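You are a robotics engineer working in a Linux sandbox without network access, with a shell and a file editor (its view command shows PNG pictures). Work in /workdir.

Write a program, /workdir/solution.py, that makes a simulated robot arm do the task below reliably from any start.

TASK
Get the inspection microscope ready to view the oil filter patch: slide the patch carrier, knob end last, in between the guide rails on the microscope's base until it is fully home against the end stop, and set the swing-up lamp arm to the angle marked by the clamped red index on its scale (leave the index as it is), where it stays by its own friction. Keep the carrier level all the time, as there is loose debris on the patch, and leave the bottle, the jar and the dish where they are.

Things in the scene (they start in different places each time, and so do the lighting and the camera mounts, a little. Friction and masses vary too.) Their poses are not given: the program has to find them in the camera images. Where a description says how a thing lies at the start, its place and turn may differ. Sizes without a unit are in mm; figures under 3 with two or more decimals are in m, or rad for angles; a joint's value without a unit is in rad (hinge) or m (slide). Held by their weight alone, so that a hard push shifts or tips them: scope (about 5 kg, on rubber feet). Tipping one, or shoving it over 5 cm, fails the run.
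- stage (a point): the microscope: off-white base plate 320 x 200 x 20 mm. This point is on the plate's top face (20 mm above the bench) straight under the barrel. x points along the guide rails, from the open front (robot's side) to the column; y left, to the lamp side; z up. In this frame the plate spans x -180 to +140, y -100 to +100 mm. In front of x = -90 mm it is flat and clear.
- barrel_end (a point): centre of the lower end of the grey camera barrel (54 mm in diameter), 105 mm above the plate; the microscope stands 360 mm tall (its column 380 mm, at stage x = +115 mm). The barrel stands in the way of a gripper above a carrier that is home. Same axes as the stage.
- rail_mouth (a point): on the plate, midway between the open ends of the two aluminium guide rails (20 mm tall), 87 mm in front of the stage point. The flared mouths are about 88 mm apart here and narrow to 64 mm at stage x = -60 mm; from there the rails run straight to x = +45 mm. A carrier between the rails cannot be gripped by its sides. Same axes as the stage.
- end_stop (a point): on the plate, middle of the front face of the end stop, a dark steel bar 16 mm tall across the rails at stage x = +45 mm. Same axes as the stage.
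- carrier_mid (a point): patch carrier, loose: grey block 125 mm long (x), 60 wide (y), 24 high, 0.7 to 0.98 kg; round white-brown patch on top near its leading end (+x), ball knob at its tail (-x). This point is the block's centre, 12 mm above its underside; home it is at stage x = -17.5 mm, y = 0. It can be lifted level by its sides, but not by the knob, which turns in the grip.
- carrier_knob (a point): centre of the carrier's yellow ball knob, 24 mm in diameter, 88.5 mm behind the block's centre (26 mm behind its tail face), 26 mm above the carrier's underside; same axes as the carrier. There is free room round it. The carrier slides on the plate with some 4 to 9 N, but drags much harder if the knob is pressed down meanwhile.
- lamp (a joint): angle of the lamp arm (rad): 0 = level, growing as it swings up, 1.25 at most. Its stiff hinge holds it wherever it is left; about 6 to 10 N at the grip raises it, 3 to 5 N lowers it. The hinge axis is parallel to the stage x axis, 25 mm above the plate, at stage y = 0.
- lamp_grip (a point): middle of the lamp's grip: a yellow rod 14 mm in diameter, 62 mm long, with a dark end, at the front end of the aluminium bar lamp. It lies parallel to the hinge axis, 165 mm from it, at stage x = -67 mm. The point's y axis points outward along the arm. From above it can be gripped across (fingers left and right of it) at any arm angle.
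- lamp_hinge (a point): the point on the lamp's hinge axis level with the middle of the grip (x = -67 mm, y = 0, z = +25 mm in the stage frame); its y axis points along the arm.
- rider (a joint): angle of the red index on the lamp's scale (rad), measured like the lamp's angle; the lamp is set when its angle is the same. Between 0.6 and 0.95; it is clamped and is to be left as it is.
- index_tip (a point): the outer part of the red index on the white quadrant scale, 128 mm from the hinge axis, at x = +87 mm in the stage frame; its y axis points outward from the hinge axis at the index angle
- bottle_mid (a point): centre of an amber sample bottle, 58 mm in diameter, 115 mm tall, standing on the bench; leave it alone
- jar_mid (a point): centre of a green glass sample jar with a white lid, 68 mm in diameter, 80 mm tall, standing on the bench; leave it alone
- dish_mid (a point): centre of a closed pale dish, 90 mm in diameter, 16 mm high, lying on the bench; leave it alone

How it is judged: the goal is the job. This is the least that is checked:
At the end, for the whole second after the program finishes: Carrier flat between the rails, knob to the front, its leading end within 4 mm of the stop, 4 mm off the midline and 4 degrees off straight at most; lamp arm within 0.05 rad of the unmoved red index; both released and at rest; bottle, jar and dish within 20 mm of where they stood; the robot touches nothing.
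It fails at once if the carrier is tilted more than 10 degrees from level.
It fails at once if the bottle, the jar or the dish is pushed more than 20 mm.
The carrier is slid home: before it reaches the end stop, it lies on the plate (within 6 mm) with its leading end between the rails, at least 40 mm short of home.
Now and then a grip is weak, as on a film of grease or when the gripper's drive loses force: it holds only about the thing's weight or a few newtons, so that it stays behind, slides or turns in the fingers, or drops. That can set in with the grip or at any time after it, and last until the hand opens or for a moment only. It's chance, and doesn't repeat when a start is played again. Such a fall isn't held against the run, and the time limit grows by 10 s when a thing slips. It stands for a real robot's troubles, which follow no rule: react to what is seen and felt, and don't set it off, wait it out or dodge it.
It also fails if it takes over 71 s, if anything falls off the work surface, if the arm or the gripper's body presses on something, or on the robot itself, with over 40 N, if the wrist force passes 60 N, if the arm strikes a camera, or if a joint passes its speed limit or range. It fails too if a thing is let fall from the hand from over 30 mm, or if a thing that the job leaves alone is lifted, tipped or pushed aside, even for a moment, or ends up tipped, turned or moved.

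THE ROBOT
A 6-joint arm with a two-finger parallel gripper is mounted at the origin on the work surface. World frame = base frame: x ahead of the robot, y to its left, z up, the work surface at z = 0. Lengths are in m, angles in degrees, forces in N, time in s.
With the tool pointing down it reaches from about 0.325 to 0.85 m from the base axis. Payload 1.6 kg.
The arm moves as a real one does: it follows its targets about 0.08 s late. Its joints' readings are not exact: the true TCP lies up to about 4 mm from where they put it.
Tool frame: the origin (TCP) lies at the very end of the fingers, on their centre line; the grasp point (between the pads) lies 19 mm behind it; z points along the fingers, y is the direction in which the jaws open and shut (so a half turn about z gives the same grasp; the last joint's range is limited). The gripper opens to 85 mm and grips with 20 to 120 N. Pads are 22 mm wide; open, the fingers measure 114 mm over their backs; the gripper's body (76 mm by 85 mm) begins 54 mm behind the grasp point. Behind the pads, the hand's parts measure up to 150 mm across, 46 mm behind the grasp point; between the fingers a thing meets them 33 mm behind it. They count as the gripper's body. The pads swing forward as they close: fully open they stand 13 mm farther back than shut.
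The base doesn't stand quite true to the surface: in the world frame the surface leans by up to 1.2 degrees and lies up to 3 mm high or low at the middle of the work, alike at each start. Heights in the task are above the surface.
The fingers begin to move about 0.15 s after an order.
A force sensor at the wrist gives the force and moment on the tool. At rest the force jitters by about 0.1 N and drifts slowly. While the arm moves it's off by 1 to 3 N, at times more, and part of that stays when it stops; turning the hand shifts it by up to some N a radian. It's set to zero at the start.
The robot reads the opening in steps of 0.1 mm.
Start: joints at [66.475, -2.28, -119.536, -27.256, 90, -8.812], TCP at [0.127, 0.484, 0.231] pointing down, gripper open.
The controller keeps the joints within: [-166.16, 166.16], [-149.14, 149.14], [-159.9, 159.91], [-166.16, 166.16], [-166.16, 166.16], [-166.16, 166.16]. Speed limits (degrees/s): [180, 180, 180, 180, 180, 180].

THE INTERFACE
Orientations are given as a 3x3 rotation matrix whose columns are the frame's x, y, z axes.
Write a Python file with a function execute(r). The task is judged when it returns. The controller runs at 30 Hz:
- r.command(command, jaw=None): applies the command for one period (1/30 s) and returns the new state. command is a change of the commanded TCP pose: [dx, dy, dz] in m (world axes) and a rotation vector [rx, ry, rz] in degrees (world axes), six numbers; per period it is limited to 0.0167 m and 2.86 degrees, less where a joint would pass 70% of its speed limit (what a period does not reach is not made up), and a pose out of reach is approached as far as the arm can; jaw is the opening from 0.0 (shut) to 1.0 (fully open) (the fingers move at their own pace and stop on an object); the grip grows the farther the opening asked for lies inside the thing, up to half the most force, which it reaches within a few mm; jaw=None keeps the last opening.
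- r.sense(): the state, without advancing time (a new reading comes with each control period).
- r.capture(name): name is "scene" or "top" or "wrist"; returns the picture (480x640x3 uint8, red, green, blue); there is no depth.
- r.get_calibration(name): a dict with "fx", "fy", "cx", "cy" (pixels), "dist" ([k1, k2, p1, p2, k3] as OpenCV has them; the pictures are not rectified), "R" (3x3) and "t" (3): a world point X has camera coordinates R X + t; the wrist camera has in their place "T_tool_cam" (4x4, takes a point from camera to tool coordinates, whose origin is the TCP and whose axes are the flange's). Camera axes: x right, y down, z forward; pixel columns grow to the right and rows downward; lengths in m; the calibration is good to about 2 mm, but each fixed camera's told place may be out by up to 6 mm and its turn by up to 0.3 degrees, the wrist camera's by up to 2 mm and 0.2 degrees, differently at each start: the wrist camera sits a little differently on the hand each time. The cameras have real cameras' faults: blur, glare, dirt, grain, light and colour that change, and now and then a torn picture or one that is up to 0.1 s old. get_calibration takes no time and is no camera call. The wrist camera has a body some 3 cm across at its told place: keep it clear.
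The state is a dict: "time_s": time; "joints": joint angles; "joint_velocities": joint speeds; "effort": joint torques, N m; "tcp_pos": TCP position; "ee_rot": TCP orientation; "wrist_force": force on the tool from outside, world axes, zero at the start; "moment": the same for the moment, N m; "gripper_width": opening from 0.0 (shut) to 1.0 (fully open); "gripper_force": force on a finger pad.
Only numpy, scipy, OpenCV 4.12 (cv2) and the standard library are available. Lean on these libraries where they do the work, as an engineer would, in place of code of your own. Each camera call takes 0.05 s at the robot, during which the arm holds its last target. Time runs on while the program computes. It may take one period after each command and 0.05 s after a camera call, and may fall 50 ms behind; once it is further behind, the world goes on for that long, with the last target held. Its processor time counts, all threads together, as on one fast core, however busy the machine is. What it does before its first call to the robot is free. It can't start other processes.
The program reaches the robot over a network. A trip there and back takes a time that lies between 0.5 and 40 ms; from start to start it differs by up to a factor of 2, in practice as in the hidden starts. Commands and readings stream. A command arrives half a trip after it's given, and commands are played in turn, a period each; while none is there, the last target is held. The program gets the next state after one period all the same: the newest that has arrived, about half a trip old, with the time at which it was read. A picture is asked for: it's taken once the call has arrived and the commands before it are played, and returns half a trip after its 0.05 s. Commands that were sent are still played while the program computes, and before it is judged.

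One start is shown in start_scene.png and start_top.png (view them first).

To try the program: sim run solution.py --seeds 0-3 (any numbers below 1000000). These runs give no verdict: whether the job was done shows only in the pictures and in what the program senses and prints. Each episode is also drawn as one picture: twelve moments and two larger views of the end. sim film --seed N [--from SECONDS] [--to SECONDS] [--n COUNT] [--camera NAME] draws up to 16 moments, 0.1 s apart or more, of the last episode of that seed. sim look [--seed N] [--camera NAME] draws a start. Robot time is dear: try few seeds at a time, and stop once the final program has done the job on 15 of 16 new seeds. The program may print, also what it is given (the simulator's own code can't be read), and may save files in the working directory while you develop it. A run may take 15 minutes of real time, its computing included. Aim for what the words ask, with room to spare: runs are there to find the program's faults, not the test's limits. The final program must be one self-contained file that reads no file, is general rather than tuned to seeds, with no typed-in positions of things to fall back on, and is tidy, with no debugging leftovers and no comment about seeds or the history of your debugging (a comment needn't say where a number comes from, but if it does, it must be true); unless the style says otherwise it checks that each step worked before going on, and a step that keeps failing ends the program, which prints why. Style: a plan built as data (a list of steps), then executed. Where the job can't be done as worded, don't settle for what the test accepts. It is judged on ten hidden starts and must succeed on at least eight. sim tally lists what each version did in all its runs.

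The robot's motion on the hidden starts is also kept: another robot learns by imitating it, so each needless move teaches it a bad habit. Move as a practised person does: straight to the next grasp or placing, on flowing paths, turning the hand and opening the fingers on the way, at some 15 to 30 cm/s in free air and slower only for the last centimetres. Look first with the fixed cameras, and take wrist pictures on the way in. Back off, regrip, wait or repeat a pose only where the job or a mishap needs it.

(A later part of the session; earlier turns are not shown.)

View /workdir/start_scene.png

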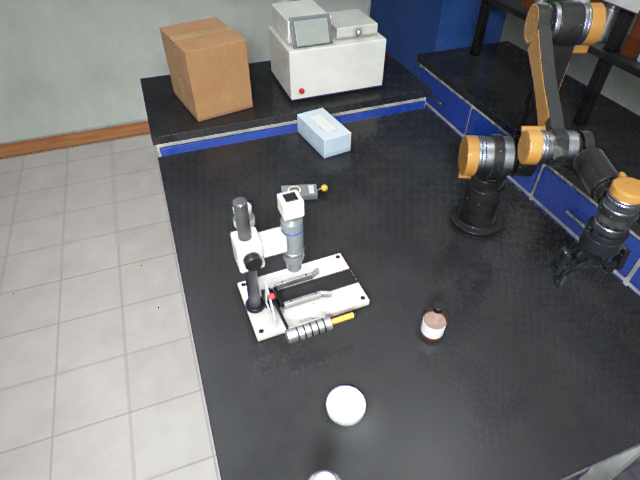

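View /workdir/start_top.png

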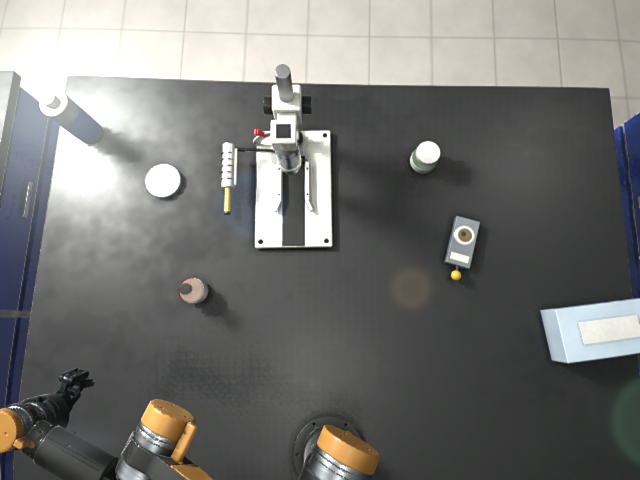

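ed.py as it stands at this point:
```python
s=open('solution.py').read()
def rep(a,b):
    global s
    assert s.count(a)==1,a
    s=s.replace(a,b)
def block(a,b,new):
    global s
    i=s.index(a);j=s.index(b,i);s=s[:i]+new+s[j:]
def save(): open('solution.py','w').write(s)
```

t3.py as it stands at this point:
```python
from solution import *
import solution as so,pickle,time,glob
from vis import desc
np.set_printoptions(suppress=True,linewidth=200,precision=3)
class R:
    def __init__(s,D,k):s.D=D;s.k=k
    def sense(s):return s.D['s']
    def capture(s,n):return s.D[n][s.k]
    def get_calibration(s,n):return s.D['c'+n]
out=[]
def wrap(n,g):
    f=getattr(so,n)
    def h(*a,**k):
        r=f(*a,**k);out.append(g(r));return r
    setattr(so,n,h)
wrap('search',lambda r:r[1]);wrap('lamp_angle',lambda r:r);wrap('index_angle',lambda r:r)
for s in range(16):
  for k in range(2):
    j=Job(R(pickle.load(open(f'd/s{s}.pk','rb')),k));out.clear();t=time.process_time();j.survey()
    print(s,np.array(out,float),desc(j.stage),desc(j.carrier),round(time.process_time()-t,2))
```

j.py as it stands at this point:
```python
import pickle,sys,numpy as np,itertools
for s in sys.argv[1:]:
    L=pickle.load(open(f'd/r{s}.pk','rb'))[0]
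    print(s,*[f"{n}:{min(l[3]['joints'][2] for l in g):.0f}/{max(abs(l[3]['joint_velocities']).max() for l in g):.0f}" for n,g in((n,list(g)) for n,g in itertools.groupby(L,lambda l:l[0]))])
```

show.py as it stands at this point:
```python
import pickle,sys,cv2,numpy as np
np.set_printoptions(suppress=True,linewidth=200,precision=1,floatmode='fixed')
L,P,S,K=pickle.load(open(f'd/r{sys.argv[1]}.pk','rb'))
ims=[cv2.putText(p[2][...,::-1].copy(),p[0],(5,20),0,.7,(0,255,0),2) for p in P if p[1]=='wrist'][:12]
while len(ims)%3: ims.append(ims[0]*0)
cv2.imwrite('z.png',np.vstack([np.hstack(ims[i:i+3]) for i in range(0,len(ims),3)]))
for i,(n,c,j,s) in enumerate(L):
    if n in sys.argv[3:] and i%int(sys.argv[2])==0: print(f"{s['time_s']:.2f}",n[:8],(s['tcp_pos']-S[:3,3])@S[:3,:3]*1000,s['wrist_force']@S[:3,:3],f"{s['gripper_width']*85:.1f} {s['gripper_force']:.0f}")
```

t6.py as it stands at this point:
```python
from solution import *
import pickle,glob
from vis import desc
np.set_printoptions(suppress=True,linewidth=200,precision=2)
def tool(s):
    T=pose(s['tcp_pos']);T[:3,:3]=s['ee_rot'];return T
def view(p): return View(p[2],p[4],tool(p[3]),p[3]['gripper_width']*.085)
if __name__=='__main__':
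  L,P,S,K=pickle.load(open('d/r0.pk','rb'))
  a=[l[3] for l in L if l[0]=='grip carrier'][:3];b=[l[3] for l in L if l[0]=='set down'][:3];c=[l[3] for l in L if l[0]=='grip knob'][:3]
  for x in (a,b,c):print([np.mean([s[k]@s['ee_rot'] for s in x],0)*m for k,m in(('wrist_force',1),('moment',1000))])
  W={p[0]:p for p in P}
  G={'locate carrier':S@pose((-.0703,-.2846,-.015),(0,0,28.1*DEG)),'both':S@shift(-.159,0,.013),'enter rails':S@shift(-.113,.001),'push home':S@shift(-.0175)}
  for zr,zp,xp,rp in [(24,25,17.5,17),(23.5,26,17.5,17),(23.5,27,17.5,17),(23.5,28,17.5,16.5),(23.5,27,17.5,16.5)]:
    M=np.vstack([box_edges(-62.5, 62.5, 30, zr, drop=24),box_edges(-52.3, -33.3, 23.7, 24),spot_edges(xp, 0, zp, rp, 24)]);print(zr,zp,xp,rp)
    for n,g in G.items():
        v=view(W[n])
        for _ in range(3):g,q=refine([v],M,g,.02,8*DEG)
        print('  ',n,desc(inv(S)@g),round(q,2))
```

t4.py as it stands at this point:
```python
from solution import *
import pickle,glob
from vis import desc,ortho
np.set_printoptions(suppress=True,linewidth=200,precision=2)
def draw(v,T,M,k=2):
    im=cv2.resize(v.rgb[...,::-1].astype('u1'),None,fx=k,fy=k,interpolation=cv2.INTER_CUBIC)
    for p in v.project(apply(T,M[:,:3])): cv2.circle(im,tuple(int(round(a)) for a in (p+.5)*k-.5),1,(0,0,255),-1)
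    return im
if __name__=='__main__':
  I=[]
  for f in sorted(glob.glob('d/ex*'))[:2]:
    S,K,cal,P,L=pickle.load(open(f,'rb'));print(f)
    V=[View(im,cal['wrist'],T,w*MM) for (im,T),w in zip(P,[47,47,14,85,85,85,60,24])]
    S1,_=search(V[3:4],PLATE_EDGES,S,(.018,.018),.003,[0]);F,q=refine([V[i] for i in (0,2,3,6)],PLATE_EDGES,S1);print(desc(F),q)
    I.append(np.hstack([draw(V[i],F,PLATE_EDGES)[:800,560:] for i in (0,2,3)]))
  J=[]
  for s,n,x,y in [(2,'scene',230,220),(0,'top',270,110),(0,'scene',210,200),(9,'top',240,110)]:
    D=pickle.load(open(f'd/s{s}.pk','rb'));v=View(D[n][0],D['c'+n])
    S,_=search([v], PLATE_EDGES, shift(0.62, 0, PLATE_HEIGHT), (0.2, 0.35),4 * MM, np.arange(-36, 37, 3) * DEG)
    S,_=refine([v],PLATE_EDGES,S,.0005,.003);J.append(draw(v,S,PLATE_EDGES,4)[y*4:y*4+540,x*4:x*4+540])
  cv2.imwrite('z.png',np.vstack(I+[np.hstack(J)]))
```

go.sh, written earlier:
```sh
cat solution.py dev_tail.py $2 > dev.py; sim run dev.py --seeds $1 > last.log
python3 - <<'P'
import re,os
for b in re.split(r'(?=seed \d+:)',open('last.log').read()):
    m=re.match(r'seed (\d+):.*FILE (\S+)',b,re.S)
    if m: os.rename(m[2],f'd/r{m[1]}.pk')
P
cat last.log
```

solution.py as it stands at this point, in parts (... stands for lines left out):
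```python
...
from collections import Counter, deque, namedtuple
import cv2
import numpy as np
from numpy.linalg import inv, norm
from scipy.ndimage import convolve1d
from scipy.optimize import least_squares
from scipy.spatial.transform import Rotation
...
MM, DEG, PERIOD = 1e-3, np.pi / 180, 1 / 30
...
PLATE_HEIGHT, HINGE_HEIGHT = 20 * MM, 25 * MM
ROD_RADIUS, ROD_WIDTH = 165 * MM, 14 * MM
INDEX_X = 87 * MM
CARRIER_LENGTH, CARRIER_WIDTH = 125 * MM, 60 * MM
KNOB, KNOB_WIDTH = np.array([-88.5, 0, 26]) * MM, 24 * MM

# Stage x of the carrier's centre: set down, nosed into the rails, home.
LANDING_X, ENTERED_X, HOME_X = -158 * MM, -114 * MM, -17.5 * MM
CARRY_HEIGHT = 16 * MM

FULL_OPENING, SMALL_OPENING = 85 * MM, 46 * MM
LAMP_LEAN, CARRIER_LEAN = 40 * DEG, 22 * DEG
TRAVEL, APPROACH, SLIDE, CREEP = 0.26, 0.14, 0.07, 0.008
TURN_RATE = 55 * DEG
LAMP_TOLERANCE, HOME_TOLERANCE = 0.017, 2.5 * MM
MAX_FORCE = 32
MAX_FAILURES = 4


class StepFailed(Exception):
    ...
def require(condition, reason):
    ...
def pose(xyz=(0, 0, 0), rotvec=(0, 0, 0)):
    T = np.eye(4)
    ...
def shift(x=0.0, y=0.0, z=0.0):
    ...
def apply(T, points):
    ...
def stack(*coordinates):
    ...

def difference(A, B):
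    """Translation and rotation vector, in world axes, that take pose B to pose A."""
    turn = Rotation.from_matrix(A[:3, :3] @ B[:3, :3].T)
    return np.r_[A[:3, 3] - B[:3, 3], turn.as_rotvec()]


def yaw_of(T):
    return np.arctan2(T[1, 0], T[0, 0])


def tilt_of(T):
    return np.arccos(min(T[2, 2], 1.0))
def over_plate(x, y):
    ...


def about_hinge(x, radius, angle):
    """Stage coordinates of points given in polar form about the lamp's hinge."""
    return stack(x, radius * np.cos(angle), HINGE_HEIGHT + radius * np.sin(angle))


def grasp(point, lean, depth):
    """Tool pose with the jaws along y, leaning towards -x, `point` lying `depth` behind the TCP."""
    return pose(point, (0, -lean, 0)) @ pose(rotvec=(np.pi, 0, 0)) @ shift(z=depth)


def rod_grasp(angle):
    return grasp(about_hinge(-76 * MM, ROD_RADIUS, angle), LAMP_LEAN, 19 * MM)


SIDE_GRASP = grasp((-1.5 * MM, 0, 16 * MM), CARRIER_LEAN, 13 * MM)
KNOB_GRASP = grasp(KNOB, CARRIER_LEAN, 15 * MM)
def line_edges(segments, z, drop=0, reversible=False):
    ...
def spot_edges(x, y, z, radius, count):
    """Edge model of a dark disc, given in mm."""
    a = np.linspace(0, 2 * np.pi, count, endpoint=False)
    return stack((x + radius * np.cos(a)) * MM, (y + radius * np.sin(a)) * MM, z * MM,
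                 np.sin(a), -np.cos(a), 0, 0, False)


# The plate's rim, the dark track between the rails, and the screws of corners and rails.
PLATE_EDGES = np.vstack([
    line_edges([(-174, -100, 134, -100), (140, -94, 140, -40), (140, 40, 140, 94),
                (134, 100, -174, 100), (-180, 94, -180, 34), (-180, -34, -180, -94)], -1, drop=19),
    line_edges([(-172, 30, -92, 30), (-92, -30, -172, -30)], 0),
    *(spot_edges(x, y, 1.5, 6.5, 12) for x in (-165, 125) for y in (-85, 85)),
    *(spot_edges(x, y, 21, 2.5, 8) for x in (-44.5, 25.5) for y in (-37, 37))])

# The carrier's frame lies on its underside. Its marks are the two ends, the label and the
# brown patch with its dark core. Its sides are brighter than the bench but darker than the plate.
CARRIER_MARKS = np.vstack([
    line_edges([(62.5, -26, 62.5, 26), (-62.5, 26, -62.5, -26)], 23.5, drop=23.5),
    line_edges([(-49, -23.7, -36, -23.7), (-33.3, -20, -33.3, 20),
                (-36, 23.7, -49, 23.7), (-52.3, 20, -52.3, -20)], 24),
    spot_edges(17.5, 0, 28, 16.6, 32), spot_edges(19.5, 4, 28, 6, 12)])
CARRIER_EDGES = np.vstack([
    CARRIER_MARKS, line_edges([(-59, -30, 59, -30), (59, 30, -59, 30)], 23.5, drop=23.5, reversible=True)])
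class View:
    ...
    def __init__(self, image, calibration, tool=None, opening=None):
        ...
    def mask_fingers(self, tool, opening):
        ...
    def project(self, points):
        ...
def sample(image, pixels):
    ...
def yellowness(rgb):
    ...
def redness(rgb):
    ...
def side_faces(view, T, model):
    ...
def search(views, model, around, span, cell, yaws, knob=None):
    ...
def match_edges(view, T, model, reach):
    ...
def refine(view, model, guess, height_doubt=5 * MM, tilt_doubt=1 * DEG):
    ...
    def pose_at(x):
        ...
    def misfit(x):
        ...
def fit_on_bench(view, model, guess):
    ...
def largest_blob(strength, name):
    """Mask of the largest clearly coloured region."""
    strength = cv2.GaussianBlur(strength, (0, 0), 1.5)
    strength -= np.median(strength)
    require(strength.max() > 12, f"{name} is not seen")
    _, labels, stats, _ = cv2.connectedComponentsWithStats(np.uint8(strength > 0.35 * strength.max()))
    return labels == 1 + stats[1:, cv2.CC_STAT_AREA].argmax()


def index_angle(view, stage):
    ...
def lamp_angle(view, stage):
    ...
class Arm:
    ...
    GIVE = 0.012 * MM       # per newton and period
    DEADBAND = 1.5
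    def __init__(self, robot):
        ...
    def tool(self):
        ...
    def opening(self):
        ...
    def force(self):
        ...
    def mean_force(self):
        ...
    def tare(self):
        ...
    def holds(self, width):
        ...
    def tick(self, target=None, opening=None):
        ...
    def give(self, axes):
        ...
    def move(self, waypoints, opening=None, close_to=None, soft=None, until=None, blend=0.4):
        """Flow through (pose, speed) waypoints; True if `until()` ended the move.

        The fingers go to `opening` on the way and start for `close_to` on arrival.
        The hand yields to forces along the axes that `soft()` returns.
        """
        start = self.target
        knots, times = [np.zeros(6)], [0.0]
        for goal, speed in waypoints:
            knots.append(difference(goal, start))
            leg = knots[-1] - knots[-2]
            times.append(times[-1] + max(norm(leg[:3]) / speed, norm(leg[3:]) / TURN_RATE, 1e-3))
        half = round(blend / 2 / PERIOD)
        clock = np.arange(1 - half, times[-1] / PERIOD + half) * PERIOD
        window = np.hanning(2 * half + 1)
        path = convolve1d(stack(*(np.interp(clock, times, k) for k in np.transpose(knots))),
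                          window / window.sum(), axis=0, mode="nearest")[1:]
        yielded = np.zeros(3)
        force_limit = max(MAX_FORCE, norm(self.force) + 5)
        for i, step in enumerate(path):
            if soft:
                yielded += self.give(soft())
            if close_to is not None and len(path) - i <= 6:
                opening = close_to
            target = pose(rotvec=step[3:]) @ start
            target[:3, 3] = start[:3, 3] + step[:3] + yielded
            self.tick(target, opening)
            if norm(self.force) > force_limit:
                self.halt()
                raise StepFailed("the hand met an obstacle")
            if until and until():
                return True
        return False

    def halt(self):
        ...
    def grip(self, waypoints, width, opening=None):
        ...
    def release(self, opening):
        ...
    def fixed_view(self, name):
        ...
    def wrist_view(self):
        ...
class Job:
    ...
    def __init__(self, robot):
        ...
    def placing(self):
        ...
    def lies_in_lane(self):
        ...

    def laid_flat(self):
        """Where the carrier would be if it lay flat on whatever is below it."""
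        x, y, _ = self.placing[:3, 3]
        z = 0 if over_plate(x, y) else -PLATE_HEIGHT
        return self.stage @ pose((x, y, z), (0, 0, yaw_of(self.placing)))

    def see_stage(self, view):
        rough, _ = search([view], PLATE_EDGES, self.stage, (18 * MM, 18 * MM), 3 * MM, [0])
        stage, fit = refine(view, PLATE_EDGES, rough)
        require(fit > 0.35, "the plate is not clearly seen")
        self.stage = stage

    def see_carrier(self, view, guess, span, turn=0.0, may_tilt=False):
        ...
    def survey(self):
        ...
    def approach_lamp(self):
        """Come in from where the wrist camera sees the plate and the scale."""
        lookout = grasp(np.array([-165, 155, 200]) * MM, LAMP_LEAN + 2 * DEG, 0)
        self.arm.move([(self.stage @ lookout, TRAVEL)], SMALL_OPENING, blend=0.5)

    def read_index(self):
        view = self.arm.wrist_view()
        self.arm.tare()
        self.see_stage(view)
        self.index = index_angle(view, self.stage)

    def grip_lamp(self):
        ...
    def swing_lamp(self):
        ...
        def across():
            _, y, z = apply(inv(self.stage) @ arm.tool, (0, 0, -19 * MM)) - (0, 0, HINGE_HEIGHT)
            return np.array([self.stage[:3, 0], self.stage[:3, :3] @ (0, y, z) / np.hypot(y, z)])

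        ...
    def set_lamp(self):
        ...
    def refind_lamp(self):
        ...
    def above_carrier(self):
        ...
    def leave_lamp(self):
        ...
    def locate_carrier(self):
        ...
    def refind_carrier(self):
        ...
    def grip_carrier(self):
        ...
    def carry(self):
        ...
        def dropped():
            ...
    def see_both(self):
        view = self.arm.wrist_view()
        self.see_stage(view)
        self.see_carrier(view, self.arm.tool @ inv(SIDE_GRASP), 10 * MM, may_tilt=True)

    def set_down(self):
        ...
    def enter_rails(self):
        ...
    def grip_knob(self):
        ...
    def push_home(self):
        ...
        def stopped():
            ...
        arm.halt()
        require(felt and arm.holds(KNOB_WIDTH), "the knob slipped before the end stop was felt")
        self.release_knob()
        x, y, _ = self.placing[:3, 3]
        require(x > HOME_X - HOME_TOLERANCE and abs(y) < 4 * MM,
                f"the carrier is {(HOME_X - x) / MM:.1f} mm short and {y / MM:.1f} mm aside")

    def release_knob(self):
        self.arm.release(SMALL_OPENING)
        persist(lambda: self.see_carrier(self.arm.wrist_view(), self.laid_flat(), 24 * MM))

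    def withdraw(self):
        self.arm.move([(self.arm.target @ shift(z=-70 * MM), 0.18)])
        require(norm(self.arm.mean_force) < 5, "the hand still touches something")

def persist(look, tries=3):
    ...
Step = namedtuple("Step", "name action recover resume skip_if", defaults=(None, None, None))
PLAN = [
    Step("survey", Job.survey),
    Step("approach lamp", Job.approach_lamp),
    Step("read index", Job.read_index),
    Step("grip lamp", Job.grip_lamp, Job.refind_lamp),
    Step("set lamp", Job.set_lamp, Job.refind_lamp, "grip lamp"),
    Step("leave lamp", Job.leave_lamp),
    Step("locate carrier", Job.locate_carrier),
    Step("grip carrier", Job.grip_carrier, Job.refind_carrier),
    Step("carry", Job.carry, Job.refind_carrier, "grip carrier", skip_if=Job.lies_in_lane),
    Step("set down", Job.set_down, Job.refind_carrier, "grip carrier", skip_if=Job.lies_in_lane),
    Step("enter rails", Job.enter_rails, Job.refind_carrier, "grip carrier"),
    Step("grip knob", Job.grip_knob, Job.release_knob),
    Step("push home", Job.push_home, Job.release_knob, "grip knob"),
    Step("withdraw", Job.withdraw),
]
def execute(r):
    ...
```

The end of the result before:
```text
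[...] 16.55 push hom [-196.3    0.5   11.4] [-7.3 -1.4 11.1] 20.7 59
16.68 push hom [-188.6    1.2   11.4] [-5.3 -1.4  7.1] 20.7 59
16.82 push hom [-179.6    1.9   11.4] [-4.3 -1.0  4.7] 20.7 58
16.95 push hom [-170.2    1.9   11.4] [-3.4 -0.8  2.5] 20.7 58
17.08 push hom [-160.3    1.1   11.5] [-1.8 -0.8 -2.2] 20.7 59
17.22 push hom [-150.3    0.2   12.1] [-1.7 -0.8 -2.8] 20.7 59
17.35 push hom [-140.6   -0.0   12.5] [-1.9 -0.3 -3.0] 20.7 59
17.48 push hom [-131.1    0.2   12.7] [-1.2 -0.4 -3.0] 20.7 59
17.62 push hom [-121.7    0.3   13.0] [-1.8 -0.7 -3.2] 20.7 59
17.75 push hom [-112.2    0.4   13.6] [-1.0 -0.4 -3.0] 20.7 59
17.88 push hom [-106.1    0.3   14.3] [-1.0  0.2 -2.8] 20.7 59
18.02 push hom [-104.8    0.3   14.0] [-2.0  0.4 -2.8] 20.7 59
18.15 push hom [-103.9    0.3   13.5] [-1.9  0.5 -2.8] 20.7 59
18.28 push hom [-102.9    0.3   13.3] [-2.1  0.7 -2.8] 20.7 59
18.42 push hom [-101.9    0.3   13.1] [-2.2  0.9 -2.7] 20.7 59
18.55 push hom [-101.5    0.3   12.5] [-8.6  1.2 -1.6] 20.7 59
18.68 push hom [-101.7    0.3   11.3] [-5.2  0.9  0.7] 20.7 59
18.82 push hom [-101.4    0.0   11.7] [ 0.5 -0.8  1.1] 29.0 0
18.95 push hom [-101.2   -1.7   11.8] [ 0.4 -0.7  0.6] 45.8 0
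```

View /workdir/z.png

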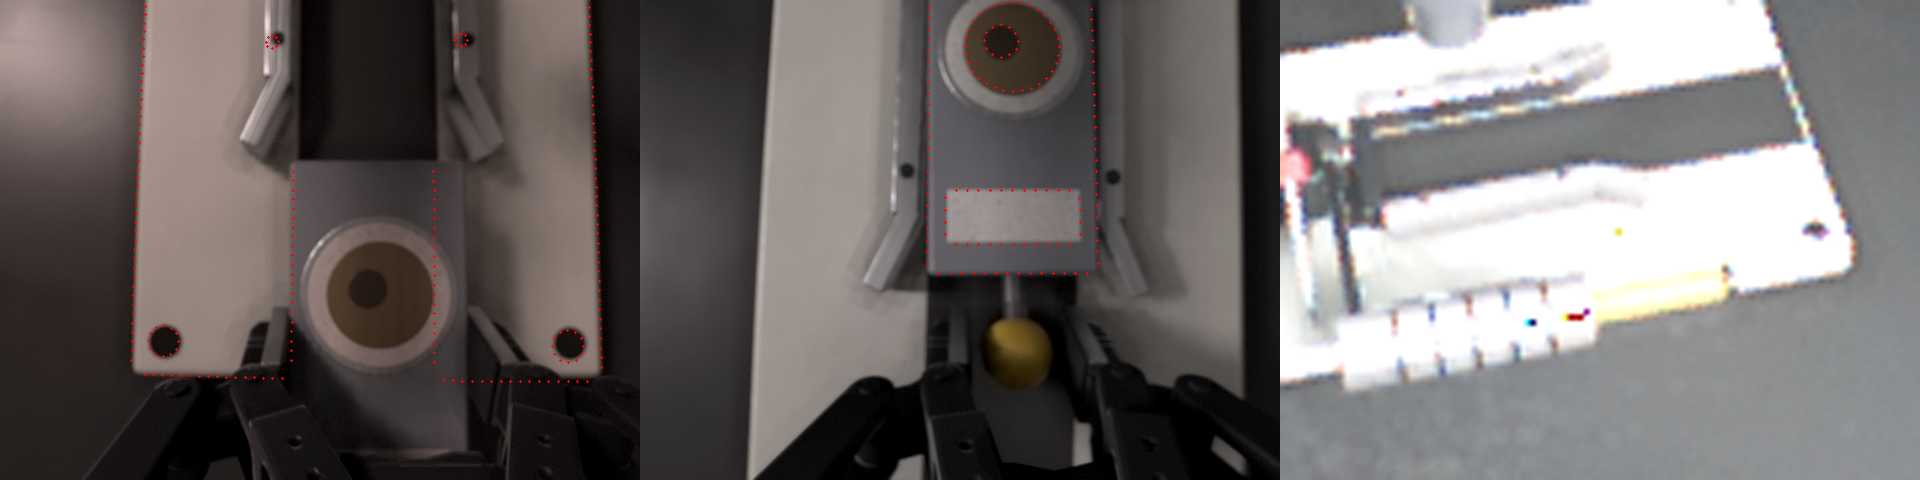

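```bash
cd /workdir; python3 - <<'E'
from ed import *
block("# The plate's rim","# The carrier's frame",'''# The plate's rim and the screws of its corners and rails. The dark track in front of
# the rails is added where the carrier doesn't hide it.
PLATE_FRAME = np.vstack([
    line_edges([(-174, -100, 134, -100), (140, -94, 140, -40), (140, 40, 140, 94),
                (134, 100, -174, 100), (-180, 94, -180, 34), (-180, -34, -180, -94)], -1, drop=19),
    *(spot_edges(x, y, 1.5, 6.5, 12) for x in (-165, 125) for y in (-85, 85)),
    *(spot_edges(x, y, 21, 2.5, 8) for x in (-44.5, 25.5) for y in (-37, 37))])
PLATE_EDGES = np.vstack([PLATE_FRAME, line_edges([(-172, 30, -92, 30), (-92, -30, -172, -30)], 0)])

''')
block("    def see_stage","        require(fit > 0.35",'''    def see_stage(self, view, model, tilt_doubt):
        rough, _ = search([view], model, self.stage, (21 * MM, 21 * MM), 3 * MM, [0])
        stage, fit = refine(view, model, rough, tilt_doubt=tilt_doubt)
''')
rep("        self.see_stage(view)\n        self.index","        self.see_stage(view, PLATE_EDGES, 1 * DEG)\n        self.index")
rep("self.see_stage(view)\n","self.see_stage(view, PLATE_FRAME, 0.2 * DEG)\n")
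rep('''    """Mask of the largest clearly coloured region."""
    strength = cv2.GaussianBlur(strength, (0, 0), 1.5)
''','''    """Mask of the largest clearly coloured region, with streaks of glare across it filled in."""
    strength = cv2.GaussianBlur(strength, (0, 0), 1.5)
    strength = cv2.morphologyEx(strength, cv2.MORPH_CLOSE, np.ones((1, 15), np.uint8))
''')
rep("LAMP_LEAN, 19 * MM)","LAMP_LEAN, ROD_DEPTH)")
rep("(0, 0, -19 * MM)","(0, 0, -ROD_DEPTH)")
rep("LAMP_LEAN, CARRIER_LEAN = 40 * DEG, 22 * DEG\n","LAMP_LEAN, CARRIER_LEAN = 40 * DEG, 21 * DEG\nROD_DEPTH = 17 * MM                 # of the held rod behind the TCP\nNEAREST_LOOKOUT = 0.49              # any nearer the base, the elbow folds almost to its limit\n")
rep('''        lookout = grasp(np.array([-165, 155, 200]) * MM, LAMP_LEAN + 2 * DEG, 0)
        self.arm.move([(self.stage @ lookout, TRAVEL)], SMALL_OPENING, blend=0.5)''','''        lookout = self.stage @ grasp(np.array([-165, 155, 200]) * MM, LAMP_LEAN + 2 * DEG, 0)
        lookout[:2, 3] *= max(1, NEAREST_LOOKOUT / norm(lookout[:2, 3]))
        path = [(T, TRAVEL) for T in round_the_base(self.arm.target, lookout)]
        self.arm.move(path, SMALL_OPENING, blend=0.5)''')
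rep("def grasp(",'''def round_the_base(start, goal):
    """Poses from `start` to `goal` on a curve that keeps its distance from the robot's base."""
    change = difference(goal, start)
    for t in np.linspace(0, 1, 9)[1:]:
        T = displaced(start, t * change)
        T[:2, 3] *= ((1 - t) * norm(start[:2, 3]) + t * norm(goal[:2, 3])) / norm(T[:2, 3])
        yield T


def grasp(''')
rep("def yaw_of",'''def displaced(T, change):
    """Pose T moved by a `difference`."""
    moved = pose(rotvec=change[3:]) @ T
    moved[:3, 3] = T[:3, 3] + change[:3]
    return moved


def yaw_of''')
block("            target = pose(rotvec=step[3:]) @ start","            if norm(self.force) > force_limit","            self.tick(pose(yielded) @ displaced(start, step), opening)\n")
rep("""    def release_knob(self):
        self.arm.release(SMALL_OPENING)""","""    def release_knob(self):
        \"\"\"Let go and see where the carrier lies.\"\"\"
        self.arm.release(max(SMALL_OPENING, self.arm.opening))""")
save()
E
python3 t3.py | cut -c1-42 | paste - - | sed -n '3,6p'; bash go.sh 9-12 | grep -v drawn; python3 j.py 9 10 11 12
```

```text
2 [0.418 0.68  0.747 0.802 0.712 0.17 ] [6	2 [0.42  0.682 0.749 0.838 0.711 0.17 ] [6
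3 [0.595 0.897 0.72  0.829 0.724 0.278] [6	3 [0.596 0.899 0.719 0.823 0.724 0.278] [6
4 [0.612 0.86  0.702 0.819 0.686 0.258] [6	4 [0.616 0.868 0.695 0.842 0.698 0.254] [6
5 [0.616 0.805 0.671 0.674 0.705 0.098] [6	5 [0.621 0.802 0.671 0.675 0.715 0.098] [6
seed 9: ran (22.55 s, 0.39 s of it while the program computed)
  peaks (forces smoothed over 0.04 s; joint_speed as a share of its limit): {'wrist_N': 18.03, 'joint_speed': 0.3}
  printed:
     0.00 survey         F   0 w85.0 L0.238 I0.000 S [684.4  28.   20.    6.3  -0.   -0. ]  [0.88, 0.66, 0.69, '0.238']
     3.22 read index     F   1 w46.0 L0.238 I0.950 S [679.7  26.4  21.9   6.6  -1.2   0.2]  [0.58]
     4.68 grip lamp      F   9 w12.3 L0.238 I0.950 S [679.7  26.4  21.9   6.6  -1.2   0.2]  []
     6.40 set lamp       F  17 w12.0 L0.938 I0.950 S [679.7  26.4  21.9   6.6  -1.2   0.2]  ['0.938']
     8.97 leave lamp     F  13 w85.0 L0.938 I0.950 S [679.7  26.4  21.9   6.6  -1.2   0.2]  []
     9.18 locate carrier F   1 w85.0 P [-189.1 -276.7  -16.     7.6   -0.     0. ]  [0.99]
    10.32 grip carrier   F  11 w58.2 P [-189.1 -276.7  -16.     7.6   -0.     0. ]  []
    12.25 carry          F  13 w57.6 P [-157.8   -0.4   15.6    0.1    0.1   -0. ]  []
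    12.43 both           F  10 w57.6 P [-159.5   -0.6    8.9    0.4   -0.    -0.2] [679.7  23.9  22.4   6.2  -1.1   0.4] [0.95, 0.92]
    13.13 set down       F  10 w57.6 P [-149.8    0.6    0.7   -0.    -0.     0. ]  []
    14.22 enter rails    F   8 w75.9 P [-114.     0.6    0.5   -0.1   -0.    -0. ]  [0.88]
    15.68 grip knob      F   9 w20.7 P [-114.     0.6    0.5   -0.1   -0.    -0. ]  []
    18.48 push home      F   9 w20.7 P [-13.6   0.8   0.8  -0.1   0.1  -0. ]  []
    push home: the knob slipped before the end stop was felt
    18.83 R push home    F  10 w43.9 P [-18.5   0.4  -1.6   0.7   0.   -0. ]  [0.67]
    19.47 grip knob      F   9 w20.8 P [-18.5   0.4  -1.6   0.7   0.   -0. ]  []
    20.42 push home      F  20 w43.9 P [-17.5   0.2  -1.4   0.8   0.   -0. ]  [0.64]
    Done: lamp at 0.938 rad, index at 0.950 rad, carrier 0.0 mm from the stop.
    CHECK scene lamp 0.934 index 0.929
    FILE /workdir/d/run_22745.pk j3min -144.4
seed 10: ran (21.98 s, 0.42 s of it while the program computed)
  peaks (forces smoothed over 0.04 s; joint_speed as a share of its limit): {'wrist_N': 15.1, 'joint_speed': 0.28}
  printed:
     0.00 survey         F   0 w85.0 L0.254 I0.000 S [654.5 -25.9  19.9  -8.1   0.   -0. ]  [0.92, 0.7, 0.69, '0.254']
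     3.23 read index     F   1 w46.0 L0.254 I0.707 S [657.8 -25.8  19.6  -7.7  -1.1   0. ]  [0.53]
     4.70 grip lamp      F  11 w12.3 L0.254 I0.707 S [657.8 -25.8  19.6  -7.7  -1.1   0. ]  []
     6.45 set lamp       F  16 w12.2 L0.706 I0.707 S [657.8 -25.8  19.6  -7.7  -1.1   0. ]  ['0.686', '0.706']
     9.55 leave lamp     F  11 w85.0 L0.706 I0.707 S [657.8 -25.8  19.6  -7.7  -1.1   0. ]  []
     9.76 locate carrier F   1 w85.0 P [ -93.8 -405.7  -13.5   26.8   -0.     0. ]  [0.99]
    10.89 grip carrier   F   6 w58.3 P [ -93.8 -405.7  -13.5   26.8   -0.     0. ]  []
    13.43 carry          F  12 w58.2 P [-157.9    0.9   16.5    0.1   -0.1   -0.3]  []
    13.77 both           F  10 w58.2 P [-157.9    0.8   14.    -0.3   -0.1   -0.1] [657.  -27.9  20.4  -7.9  -1.1   0.2] [0.99, 0.84]
    14.67 set down       F  10 w58.2 P [-149.5    1.3   -0.1   -0.     0.     0. ]  []
    15.75 enter rails    F   5 w76.0 P [-114.5    1.5    1.1    0.7    0.    -0. ]  [0.84]
    17.15 grip knob      F   5 w20.7 P [-114.5    1.5    1.1    0.7    0.    -0. ]  []
    19.86 push home      F  16 w43.8 P [-17.3   1.8   0.6   0.3   0.    0. ]  [0.44]
    Done: lamp at 0.706 rad, index at 0.707 rad, carrier -0.2 mm from the stop.
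    CHECK scene lamp 0.706 index 0.707
    FILE /workdir/d/run_22748.pk j3min -147.4
seed 11: ran (22.7 s, 0.37 s of it while the program computed)
  peaks (forces smoothed over 0.04 s; joint_speed as a share of its limit): {'wrist_N': 19.36, 'joint_speed': 0.28}
  printed:
     0.00 survey         F   0 w85.0 L0.090 I0.000 S [644.4  18.6  19.9 -10.7   0.    0. ]  [0.85, 0.7, 0.71, '0.090']
     3.02 read index     F   1 w46.0 L0.090 I0.796 S [652.1  18.5  18.7 -10.7  -1.1   0.2]  [0.61]
     4.59 grip lamp      F  10 w12.3 L0.090 I0.796 S [652.1  18.5  18.7 -10.7  -1.1   0.2]  []
     6.26 set lamp       F  14 w12.2 L0.786 I0.796 S [652.1  18.5  18.7 -10.7  -1.1   0.2]  ['0.786']
     8.96 leave lamp     F  13 w85.0 L0.786 I0.796 S [652.1  18.5  18.7 -10.7  -1.1   0.2]  []
     9.12 locate carrier F   1 w85.0 P [ -94.8 -316.4  -15.6   -9.1   -0.    -0. ]  [0.99]
    10.29 grip carrier   F  25 w58.3 P [ -94.8 -316.4  -15.6   -9.1   -0.    -0. ]  []
    12.46 carry          F  11 w58.2 P [-159.2    0.6   14.5    0.2    0.2   -0.1]  []
    12.59 both           F   8 w58.2 P [-159.5    0.7   13.3   -1.1    0.1   -0.2] [652.1  16.4  20.  -10.8  -1.    0.3] [1.0, 0.75]
    13.53 set down       F   9 w58.2 P [-149.1    0.2    0.     0.     0.    -0. ]  []
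    14.56 enter rails    F   7 w75.1 P [-113.6   -0.4    1.2    1.     0.     0. ]  [0.81]
    15.96 grip knob      F   6 w20.7 P [-113.6   -0.4    1.2    1.     0.     0. ]  []
    18.76 push home      F  14 w20.7 P [-13.1   1.3   2.7   1.    0.   -0.1]  []
    push home: the knob slipped before the end stop was felt
    19.23 R push home    F   6 w46.0 P [-18.2   1.7  -0.9   1.9   0.    0. ]  [0.66]
    19.86 grip knob      F   6 w20.8 P [-18.2   1.7  -0.9   1.9   0.    0. ]  []
    20.59 push home      F  22 w43.9 P [-18.    1.6  -1.1   1.4   0.    0. ]  [0.62]
    Done: lamp at 0.786 rad, index at 0.796 rad, carrier 0.5 mm from the stop.
    CHECK scene lamp 0.782 index 0.796
    FILE /workdir/d/run_22749.pk j3min -147.0
seed 12: ran (21.6 s, 0.33 s of it while the program computed)
  peaks (forces smoothed over 0.04 s; joint_speed as a share of its limit): {'wrist_N': 13.6, 'joint_speed': 0.27}
  printed:
     0.00 survey         F   0 w85.0 L0.270 I0.000 S [616.9 127.9  19.9  -7.4  -0.    0. ]  [0.89, 0.9, 0.69, '0.270']
     2.75 read index     F   0 w46.0 L0.270 I0.926 S [618.8 126.8  19.5  -7.1  -1.   -0.1]  [0.58]
     4.22 grip lamp      F   8 w12.3 L0.270 I0.926 S [618.8 126.8  19.5  -7.1  -1.   -0.1]  []
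     5.83 set lamp       F  15 w12.0 L0.918 I0.926 S [618.8 126.8  19.5  -7.1  -1.   -0.1]  ['0.918']
     9.13 leave lamp     F  12 w85.0 L0.918 I0.926 S [618.8 126.8  19.5  -7.1  -1.   -0.1]  []
     9.31 locate carrier F   0 w85.0 P [-108.  -495.4  -10.7   -6.4   -0.     0. ]  [0.92]
    10.44 grip carrier   F   7 w58.1 P [-108.  -495.4  -10.7   -6.4   -0.     0. ]  []
    13.34 carry          F  12 w58.1 P [-159.3   -0.4   14.5    0.1    0.2   -0.2]  []
    13.48 both           F   9 w58.1 P [-160.7    1.7   14.4    0.1   -0.    -0.3] [619.8 123.5  20.4  -7.4  -0.9   0.1] [0.99, 0.93]
    14.25 set down       F  10 w58.1 P [-148.9    0.2    1.8    0.     0.     0. ]  []
    15.30 enter rails    F   6 w76.0 P [-113.5   -0.5    1.8    0.3   -0.     0. ]  [0.88]
    16.70 grip knob      F   6 w20.6 P [-113.5   -0.5    1.8    0.3   -0.     0. ]  []
    19.48 push home      F  14 w46.0 P [-17.7  -0.   -0.7   0.5   0.    0. ]  [0.67]
    Done: lamp at 0.918 rad, index at 0.926 rad, carrier 0.2 mm from the stop.
    CHECK scene lamp 0.906 index 0.909
    FILE /workdir/d/run_22751.pk j3min -152.4
4 run
9 approach lamp:-143/54 read index:-143/6 grip lamp:-143/53 set lamp:-128/18 leave lamp:-144/38 locate carrier:-127/4 grip carrier:-127/26 carry:-138/33 both:-138/2 set down:-138/10 enter rails:-136/12 grip knob:-144/25 push home:-144/14 R push home:-127/3 grip knob:-128/16 push home:-128/13 withdraw:-135/37
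10 approach lamp:-141/48 read index:-141/2 grip lamp:-141/51 set lamp:-126/17 leave lamp:-143/45 locate carrier:-111/3 grip carrier:-111/21 carry:-142/42 both:-141/4 set down:-141/11 enter rails:-139/13 grip knob:-147/26 push home:-147/16 withdraw:-138/38
11 approach lamp:-137/46 read index:-137/1 grip lamp:-137/51 set lamp:-124/17 leave lamp:-144/37 locate carrier:-134/2 grip carrier:-134/29 carry:-145/27 both:-141/1 set down:-141/11 enter rails:-138/12 grip knob:-147/24 push home:-147/15 R push home:-131/6 grip knob:-132/7 push home:-132/6 withdraw:-139/38
12 approach lamp:-134/47 read index:-133/2 grip lamp:-133/48 set lamp:-126/16 leave lamp:-152/42 locate carrier:-134/3 grip carrier:-134/27 carry:-150/34 both:-143/2 set down:-143/11 enter rails:-140/11 grip knob:-148/21 push home:-148/14 withdraw:-140/40
```

```bash
cd /workdir; python3 show.py 9 3 'push home' | head -29; python3 show.py 11 3 'push home'| head -29; python3 show.py 9 4 carry; python3 - <<'E'
from t6 import *
from t4 import draw
I=[]
for s in (9,10,11):
    L,P,S,K=pickle.load(open(f'd/r{s}.pk','rb'));I.append(draw(view([p for p in P if p[0]=='push home'][-1]),K,CARRIER_EDGES,2)[:800,440:1060])
cv2.imwrite('z.png',np.hstack(I))
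E
```

View /workdir/z.png

```text
15.78 push hom [-197.7    1.8   12.1] [ 1.2 -0.0  0.2] 20.7 58
15.88 push hom [-197.1    1.8   11.4] [-6.9  1.2  5.7] 20.7 60
15.98 push hom [-192.9    0.5   10.6] [-6.3 -0.5  2.8] 20.7 61
16.08 push hom [-186.1    0.3   10.5] [-5.6  0.0  1.4] 20.7 61
16.18 push hom [-178.8    0.4   10.6] [-3.9 -0.3 -2.9] 20.7 61
16.28 push hom [-171.3    0.6   11.0] [-3.2 -0.5 -3.5] 20.7 61
16.38 push hom [-163.8    0.8   11.5] [-2.5 -0.2 -3.5] 20.7 61
16.48 push hom [-156.5    1.0   11.9] [-3.5 -0.3 -3.4] 20.7 60
16.58 push hom [-149.3    1.0   12.1] [-2.9 -0.1 -3.9] 20.7 60
16.68 push hom [-142.1    1.1   12.3] [-3.2 -0.3 -3.8] 20.7 60
16.78 push hom [-135.0    1.1   12.5] [-4.0 -0.5 -3.2] 20.7 59
16.88 push hom [-127.8    1.0   13.0] [-3.1 -0.7 -3.7] 20.7 59
16.98 push hom [-120.5    0.9   13.7] [-3.0 -0.7 -4.1] 20.8 57
17.08 push hom [-113.5    0.9   13.6] [-2.9 -0.7 -3.5] 20.8 57
17.18 push hom [-107.9    1.0   13.4] [-2.8 -0.5 -2.7] 20.7 59
17.28 push hom [-105.5    1.0   13.4] [-4.3 -0.6 -0.3] 20.7 59
17.38 push hom [-104.6    0.9   13.3] [-5.7 -0.4  2.0] 20.7 59
17.48 push hom [-103.8    0.9   13.3] [-6.0 -0.2  3.4] 20.7 59
17.58 push hom [-103.1    0.9   13.3] [-5.7 -0.3  2.9] 20.7 59
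17.68 push hom [-102.3    0.9   13.3] [-5.6 -0.4  2.4] 20.7 59
17.78 push hom [-101.6    1.0   13.3] [-5.7 -0.5  3.0] 20.7 59
17.88 push hom [-100.8    1.0   13.3] [-5.6 -0.3  2.5] 20.7 59
17.98 push hom [-100.1    1.0   13.2] [-5.6 -0.1  2.5] 20.7 59
18.08 push hom [-99.3   1.0  13.2] [-5.6 -0.6  2.3] 20.7 59
18.18 push hom [-98.6   1.0  13.2] [-5.3 -0.3  2.0] 20.7 59
18.28 push hom [-97.8   1.0  13.3] [-5.2 -0.4  1.5] 20.7 59
18.38 push hom [-97.1   1.0  13.2] [-5.0 -0.4  0.9] 20.7 59
18.48 push hom [-96.7   1.0  13.3] [-4.6 -0.5  0.2] 20.7 59
19.57 push hom [-102.5    0.9   10.3] [-4.7  0.2  5.2] 20.8 58
16.06 push hom [-197.3   -1.7   13.0] [-3.0  0.2  5.5] 20.7 58
16.16 push hom [-196.3   -1.4   12.9] [-7.6 -0.7 11.1] 20.7 59
16.26 push hom [-191.2   -0.4   12.5] [-5.2 -0.5  5.4] 20.7 59
16.36 push hom [-184.5   -0.2   12.4] [-4.8  0.6  4.3] 20.7 59
16.46 push hom [-177.1   -0.4   12.5] [-4.5  0.7  1.1] 20.7 59
16.56 push hom [-169.7   -0.9   12.5] [-2.7  0.3 -2.3] 20.7 59
16.66 push hom [-162.4   -1.3   12.7] [-3.4  0.8 -3.0] 20.7 59
16.76 push hom [-155.0   -1.5   13.0] [-3.3  1.3 -3.2] 20.7 59
16.86 push hom [-147.7   -1.7   13.3] [-2.9  1.4 -2.6] 20.7 59
16.96 push hom [-140.6   -1.8   13.5] [-2.7  1.1 -3.3] 20.7 59
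17.06 push hom [-133.5   -1.8   13.6] [-2.9  0.6 -3.5] 20.7 59
17.16 push hom [-126.5   -1.8   13.6] [-3.2  1.1 -3.0] 20.7 59
17.26 push hom [-119.7   -1.5   13.5] [-5.1  2.7 -3.1] 20.7 59
17.36 push hom [-112.8   -1.2   13.6] [-5.0  4.1 -3.0] 20.7 59
17.46 push hom [-107.7   -0.9   13.8] [-4.7  4.3 -3.2] 20.7 59
17.56 push hom [-105.8   -0.7   13.9] [-4.6  4.3 -3.1] 20.7 59
17.66 push hom [-104.9   -0.7   13.9] [-4.8  4.0 -3.2] 20.7 59
17.76 push hom [-104.1   -0.6   13.9] [-4.5  4.0 -3.0] 20.7 59
17.86 push hom [-103.3   -0.6   14.0] [-4.6  3.7 -3.1] 20.7 59
17.96 push hom [-102.4   -0.5   14.1] [-4.6  3.8 -3.2] 20.7 59
18.06 push hom [-101.6   -0.4   14.1] [-4.7  3.6 -3.3] 20.7 59
18.16 push hom [-101.1   -0.4   14.0] [-7.6  3.6 -1.9] 20.7 59
18.26 push hom [-100.1   -0.3   14.2] [-6.0  3.1 -2.1] 20.7 59
18.36 push hom [-99.2  -0.2  14.4] [-5.1  3.2 -1.9] 20.7 59
18.46 push hom [-98.3  -0.2  14.5] [-5.8  3.2 -2.1] 20.7 59
18.56 push hom [-97.5  -0.2  14.6] [-5.7  3.0 -1.6] 20.7 59
18.66 push hom [-96.6  -0.1  14.8] [-5.9  2.7 -0.3] 20.7 59
18.76 push hom [-96.1  -0.1  14.9] [-5.7  2.8  0.3] 20.7 59
19.93 push hom [-102.4    0.2   10.7] [-3.5  0.0  3.8] 20.8 58
10.42 carry [-182.1 -274.3  -13.2] [-2.2  0.9  3.5] 58.2 65
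10.55 carry [-183.3 -274.0  -13.0] [-0.1 -1.7 -9.0] 58.1 66
10.68 carry [-184.9 -273.7   -2.6] [ -0.6  -1.0 -10.5] 58.1 66
10.82 carry [-183.6 -268.1   12.2] [-0.3 -3.0 -8.1] 58.1 66
10.95 carry [-180.7 -245.0   16.1] [-0.3 -1.9 -8.9] 58.1 66
11.08 carry [-176.5 -216.0   17.5] [-1.0  0.0 -8.8] 58.1 66
11.22 carry [-172.4 -187.0   18.1] [ -0.6  -0.6 -10.2] 58.1 66
11.35 carry [-168.2 -158.0   18.7] [-0.3 -0.2 -5.8] 57.9 65
11.48 carry [-164.7 -128.9   18.2] [-0.6 -1.3 -8.7] 57.6 66
11.62 carry [-161.1 -100.5   18.4] [ -1.6  -0.8 -10.3] 57.6 66
11.75 carry [-158.8  -74.3   18.5] [-0.3 -0.0 -9.9] 57.6 66
11.88 carry [-157.4  -50.7   18.5] [-1.0  0.0 -9.4] 57.6 66
12.02 carry [-156.1  -27.0   18.6] [-0.4 -0.5 -9.2] 57.6 66
12.15 carry [-154.7   -5.1   18.7] [ -1.3   2.3 -10.4] 57.6 66
```

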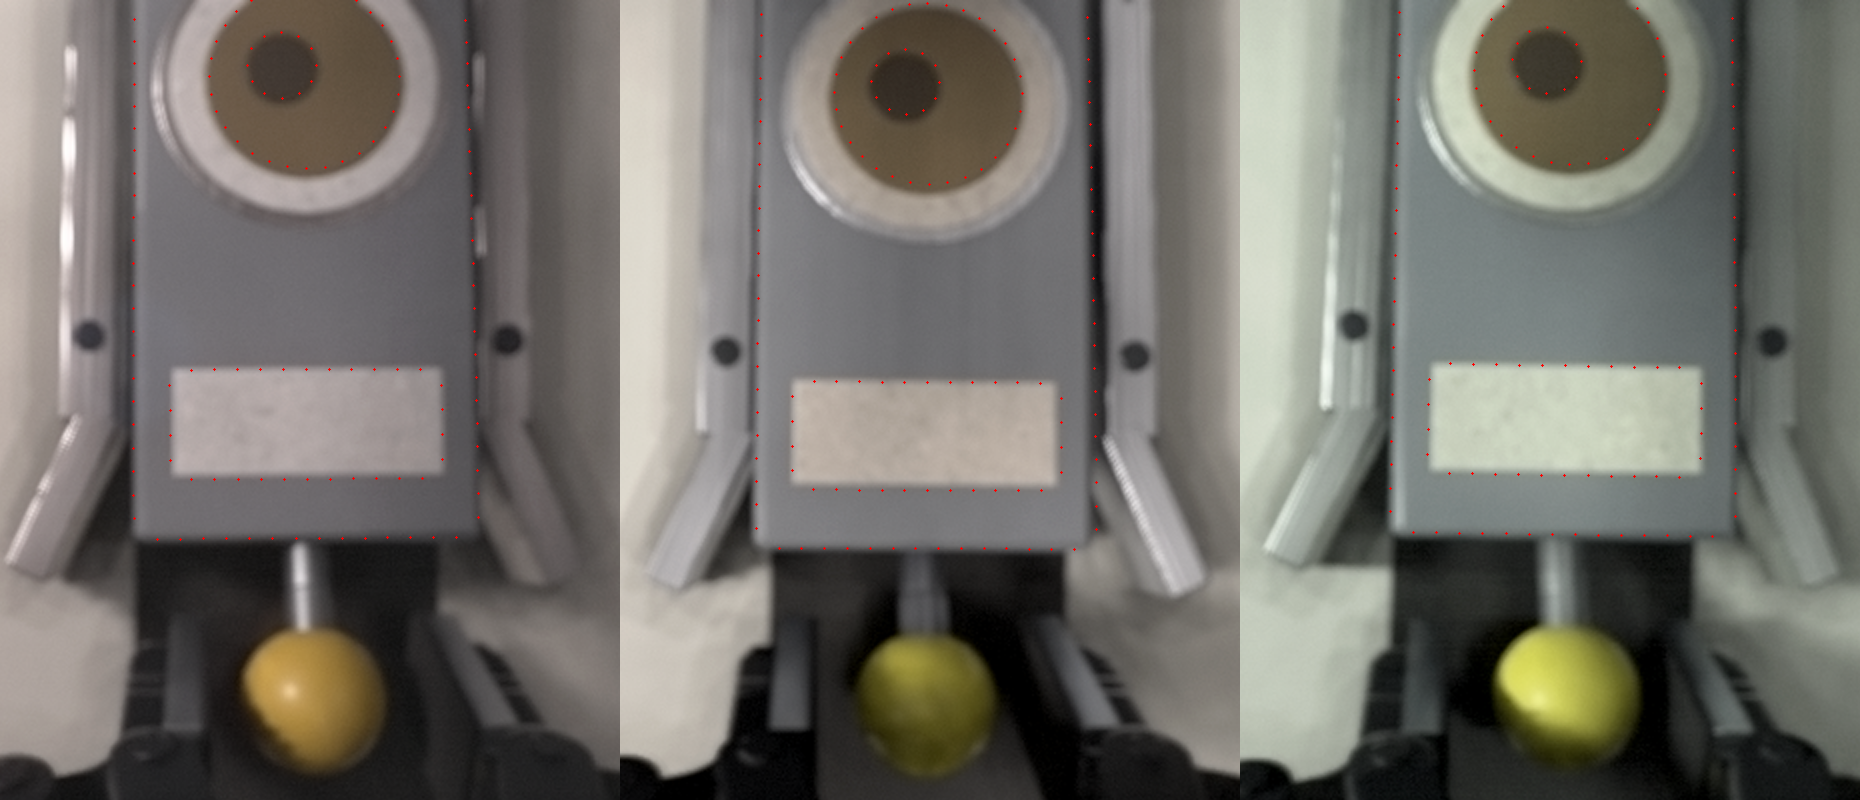

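```bash
cd /workdir; cat > t10.py <<'E'
from t6 import *
D=[]
for s in (1,2,3,4,6,9,10,11,12):
    L,P,S,K=pickle.load(open(f'd/r{s}.pk','rb'));W={p[0]:p for p in P}
    for n in ('locate carrier','both','enter rails','push home'):
        p=W[n];v=view(p);T=tool(p[3])@inv(SIDE_GRASP)
        g={'locate carrier':T@shift(.02,0,-.06),'both':T,'enter rails':S@shift(-.114),'push home':S@shift(-.0175)}[n]
        l=inv(S)@g;g=S@pose(l[:3,3],(0,0,yaw_of(l)))
        g,_=search([v],CARRIER_MARKS,g,(.02,.02),.002,[0],KNOB);D.append((v,refine(v,CARRIER_EDGES,g,tilt_doubt=.002)[0]))
def model(zp,rp,xp,zr,l0,l1,ly,cx,cy):
    return np.vstack([line_edges([(62.5, -26, 62.5, 26), (-62.5, 26, -62.5, -26)], zr, drop=23.5),
    line_edges([(-49, -ly, -36, -ly), (l1, -20, l1, 20),(-36, ly, -49, ly), (l0, 20, l0, -20)], 24),
    spot_edges(xp, 0, zp, rp, 32), spot_edges(xp+cx, cy, zp, 6, 12),line_edges([(-59, -30, 59, -30), (59, 30, -59, 30)], zr, drop=23.5, reversible=True)])
def ev(x):
    M=model(*x);return np.array([refine(v,M,g,tilt_doubt=.002)[1] for v,g in D]).reshape(-1,4)
for zp,rp in((28,16.6),(26.5,17),(25.5,17),(24.5,17)):
  for xp in (17,17.5):
    for zr in (23.5,23,22.3):
        q=ev([zp,rp,xp,zr,-52,-33.5,23.5,2,4]);print(zp,rp,xp,zr,q.mean(0),q.min(0))
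E
python3 t10.py
```

```text
28 16.6 17 23.5 [0.98 0.86 0.86 0.66] [0.93 0.8  0.8  0.52]
28 16.6 17 23 [0.98 0.87 0.86 0.67] [0.93 0.79 0.81 0.51]
28 16.6 17 22.3 [0.98 0.87 0.86 0.67] [0.93 0.8  0.81 0.5 ]
28 16.6 17.5 23.5 [0.95 0.84 0.86 0.63] [0.92 0.71 0.8  0.54]
28 16.6 17.5 23 [0.95 0.84 0.86 0.64] [0.91 0.71 0.82 0.52]
28 16.6 17.5 22.3 [0.94 0.83 0.86 0.64] [0.91 0.72 0.82 0.5 ]
26.5 17 17 23.5 [0.98 0.84 0.85 0.76] [0.96 0.74 0.8  0.51]
26.5 17 17 23 [0.99 0.86 0.86 0.78] [0.96 0.76 0.81 0.53]
26.5 17 17 22.3 [0.99 0.87 0.87 0.79] [0.97 0.78 0.81 0.53]
26.5 17 17.5 23.5 [0.99 0.82 0.85 0.71] [0.98 0.72 0.81 0.53]
26.5 17 17.5 23 [0.99 0.82 0.84 0.72] [0.98 0.7  0.8  0.51]
26.5 17 17.5 22.3 [0.99 0.83 0.86 0.72] [0.94 0.71 0.82 0.51]
25.5 17 17 23.5 [0.98 0.85 0.83 0.74] [0.94 0.72 0.78 0.53]
25.5 17 17 23 [0.98 0.86 0.84 0.76] [0.95 0.75 0.77 0.5 ]
25.5 17 17 22.3 [0.98 0.86 0.86 0.79] [0.96 0.76 0.8  0.52]
25.5 17 17.5 23.5 [0.98 0.82 0.83 0.73] [0.95 0.72 0.79 0.55]
25.5 17 17.5 23 [0.98 0.82 0.83 0.73] [0.94 0.72 0.8  0.56]
25.5 17 17.5 22.3 [0.98 0.83 0.84 0.75] [0.93 0.71 0.81 0.54]
24.5 17 17 23.5 [0.96 0.85 0.81 0.74] [0.9  0.72 0.76 0.57]
24.5 17 17 23 [0.97 0.86 0.82 0.74] [0.93 0.75 0.78 0.54]
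24.5 17 17 22.3 [0.98 0.86 0.84 0.76] [0.93 0.75 0.78 0.5 ]
24.5 17 17.5 23.5 [0.96 0.81 0.8  0.73] [0.93 0.72 0.74 0.59]
24.5 17 17.5 23 [0.97 0.82 0.81 0.75] [0.93 0.72 0.72 0.56]
24.5 17 17.5 22.3 [0.97 0.82 0.82 0.76] [0.93 0.72 0.75 0.55]
```

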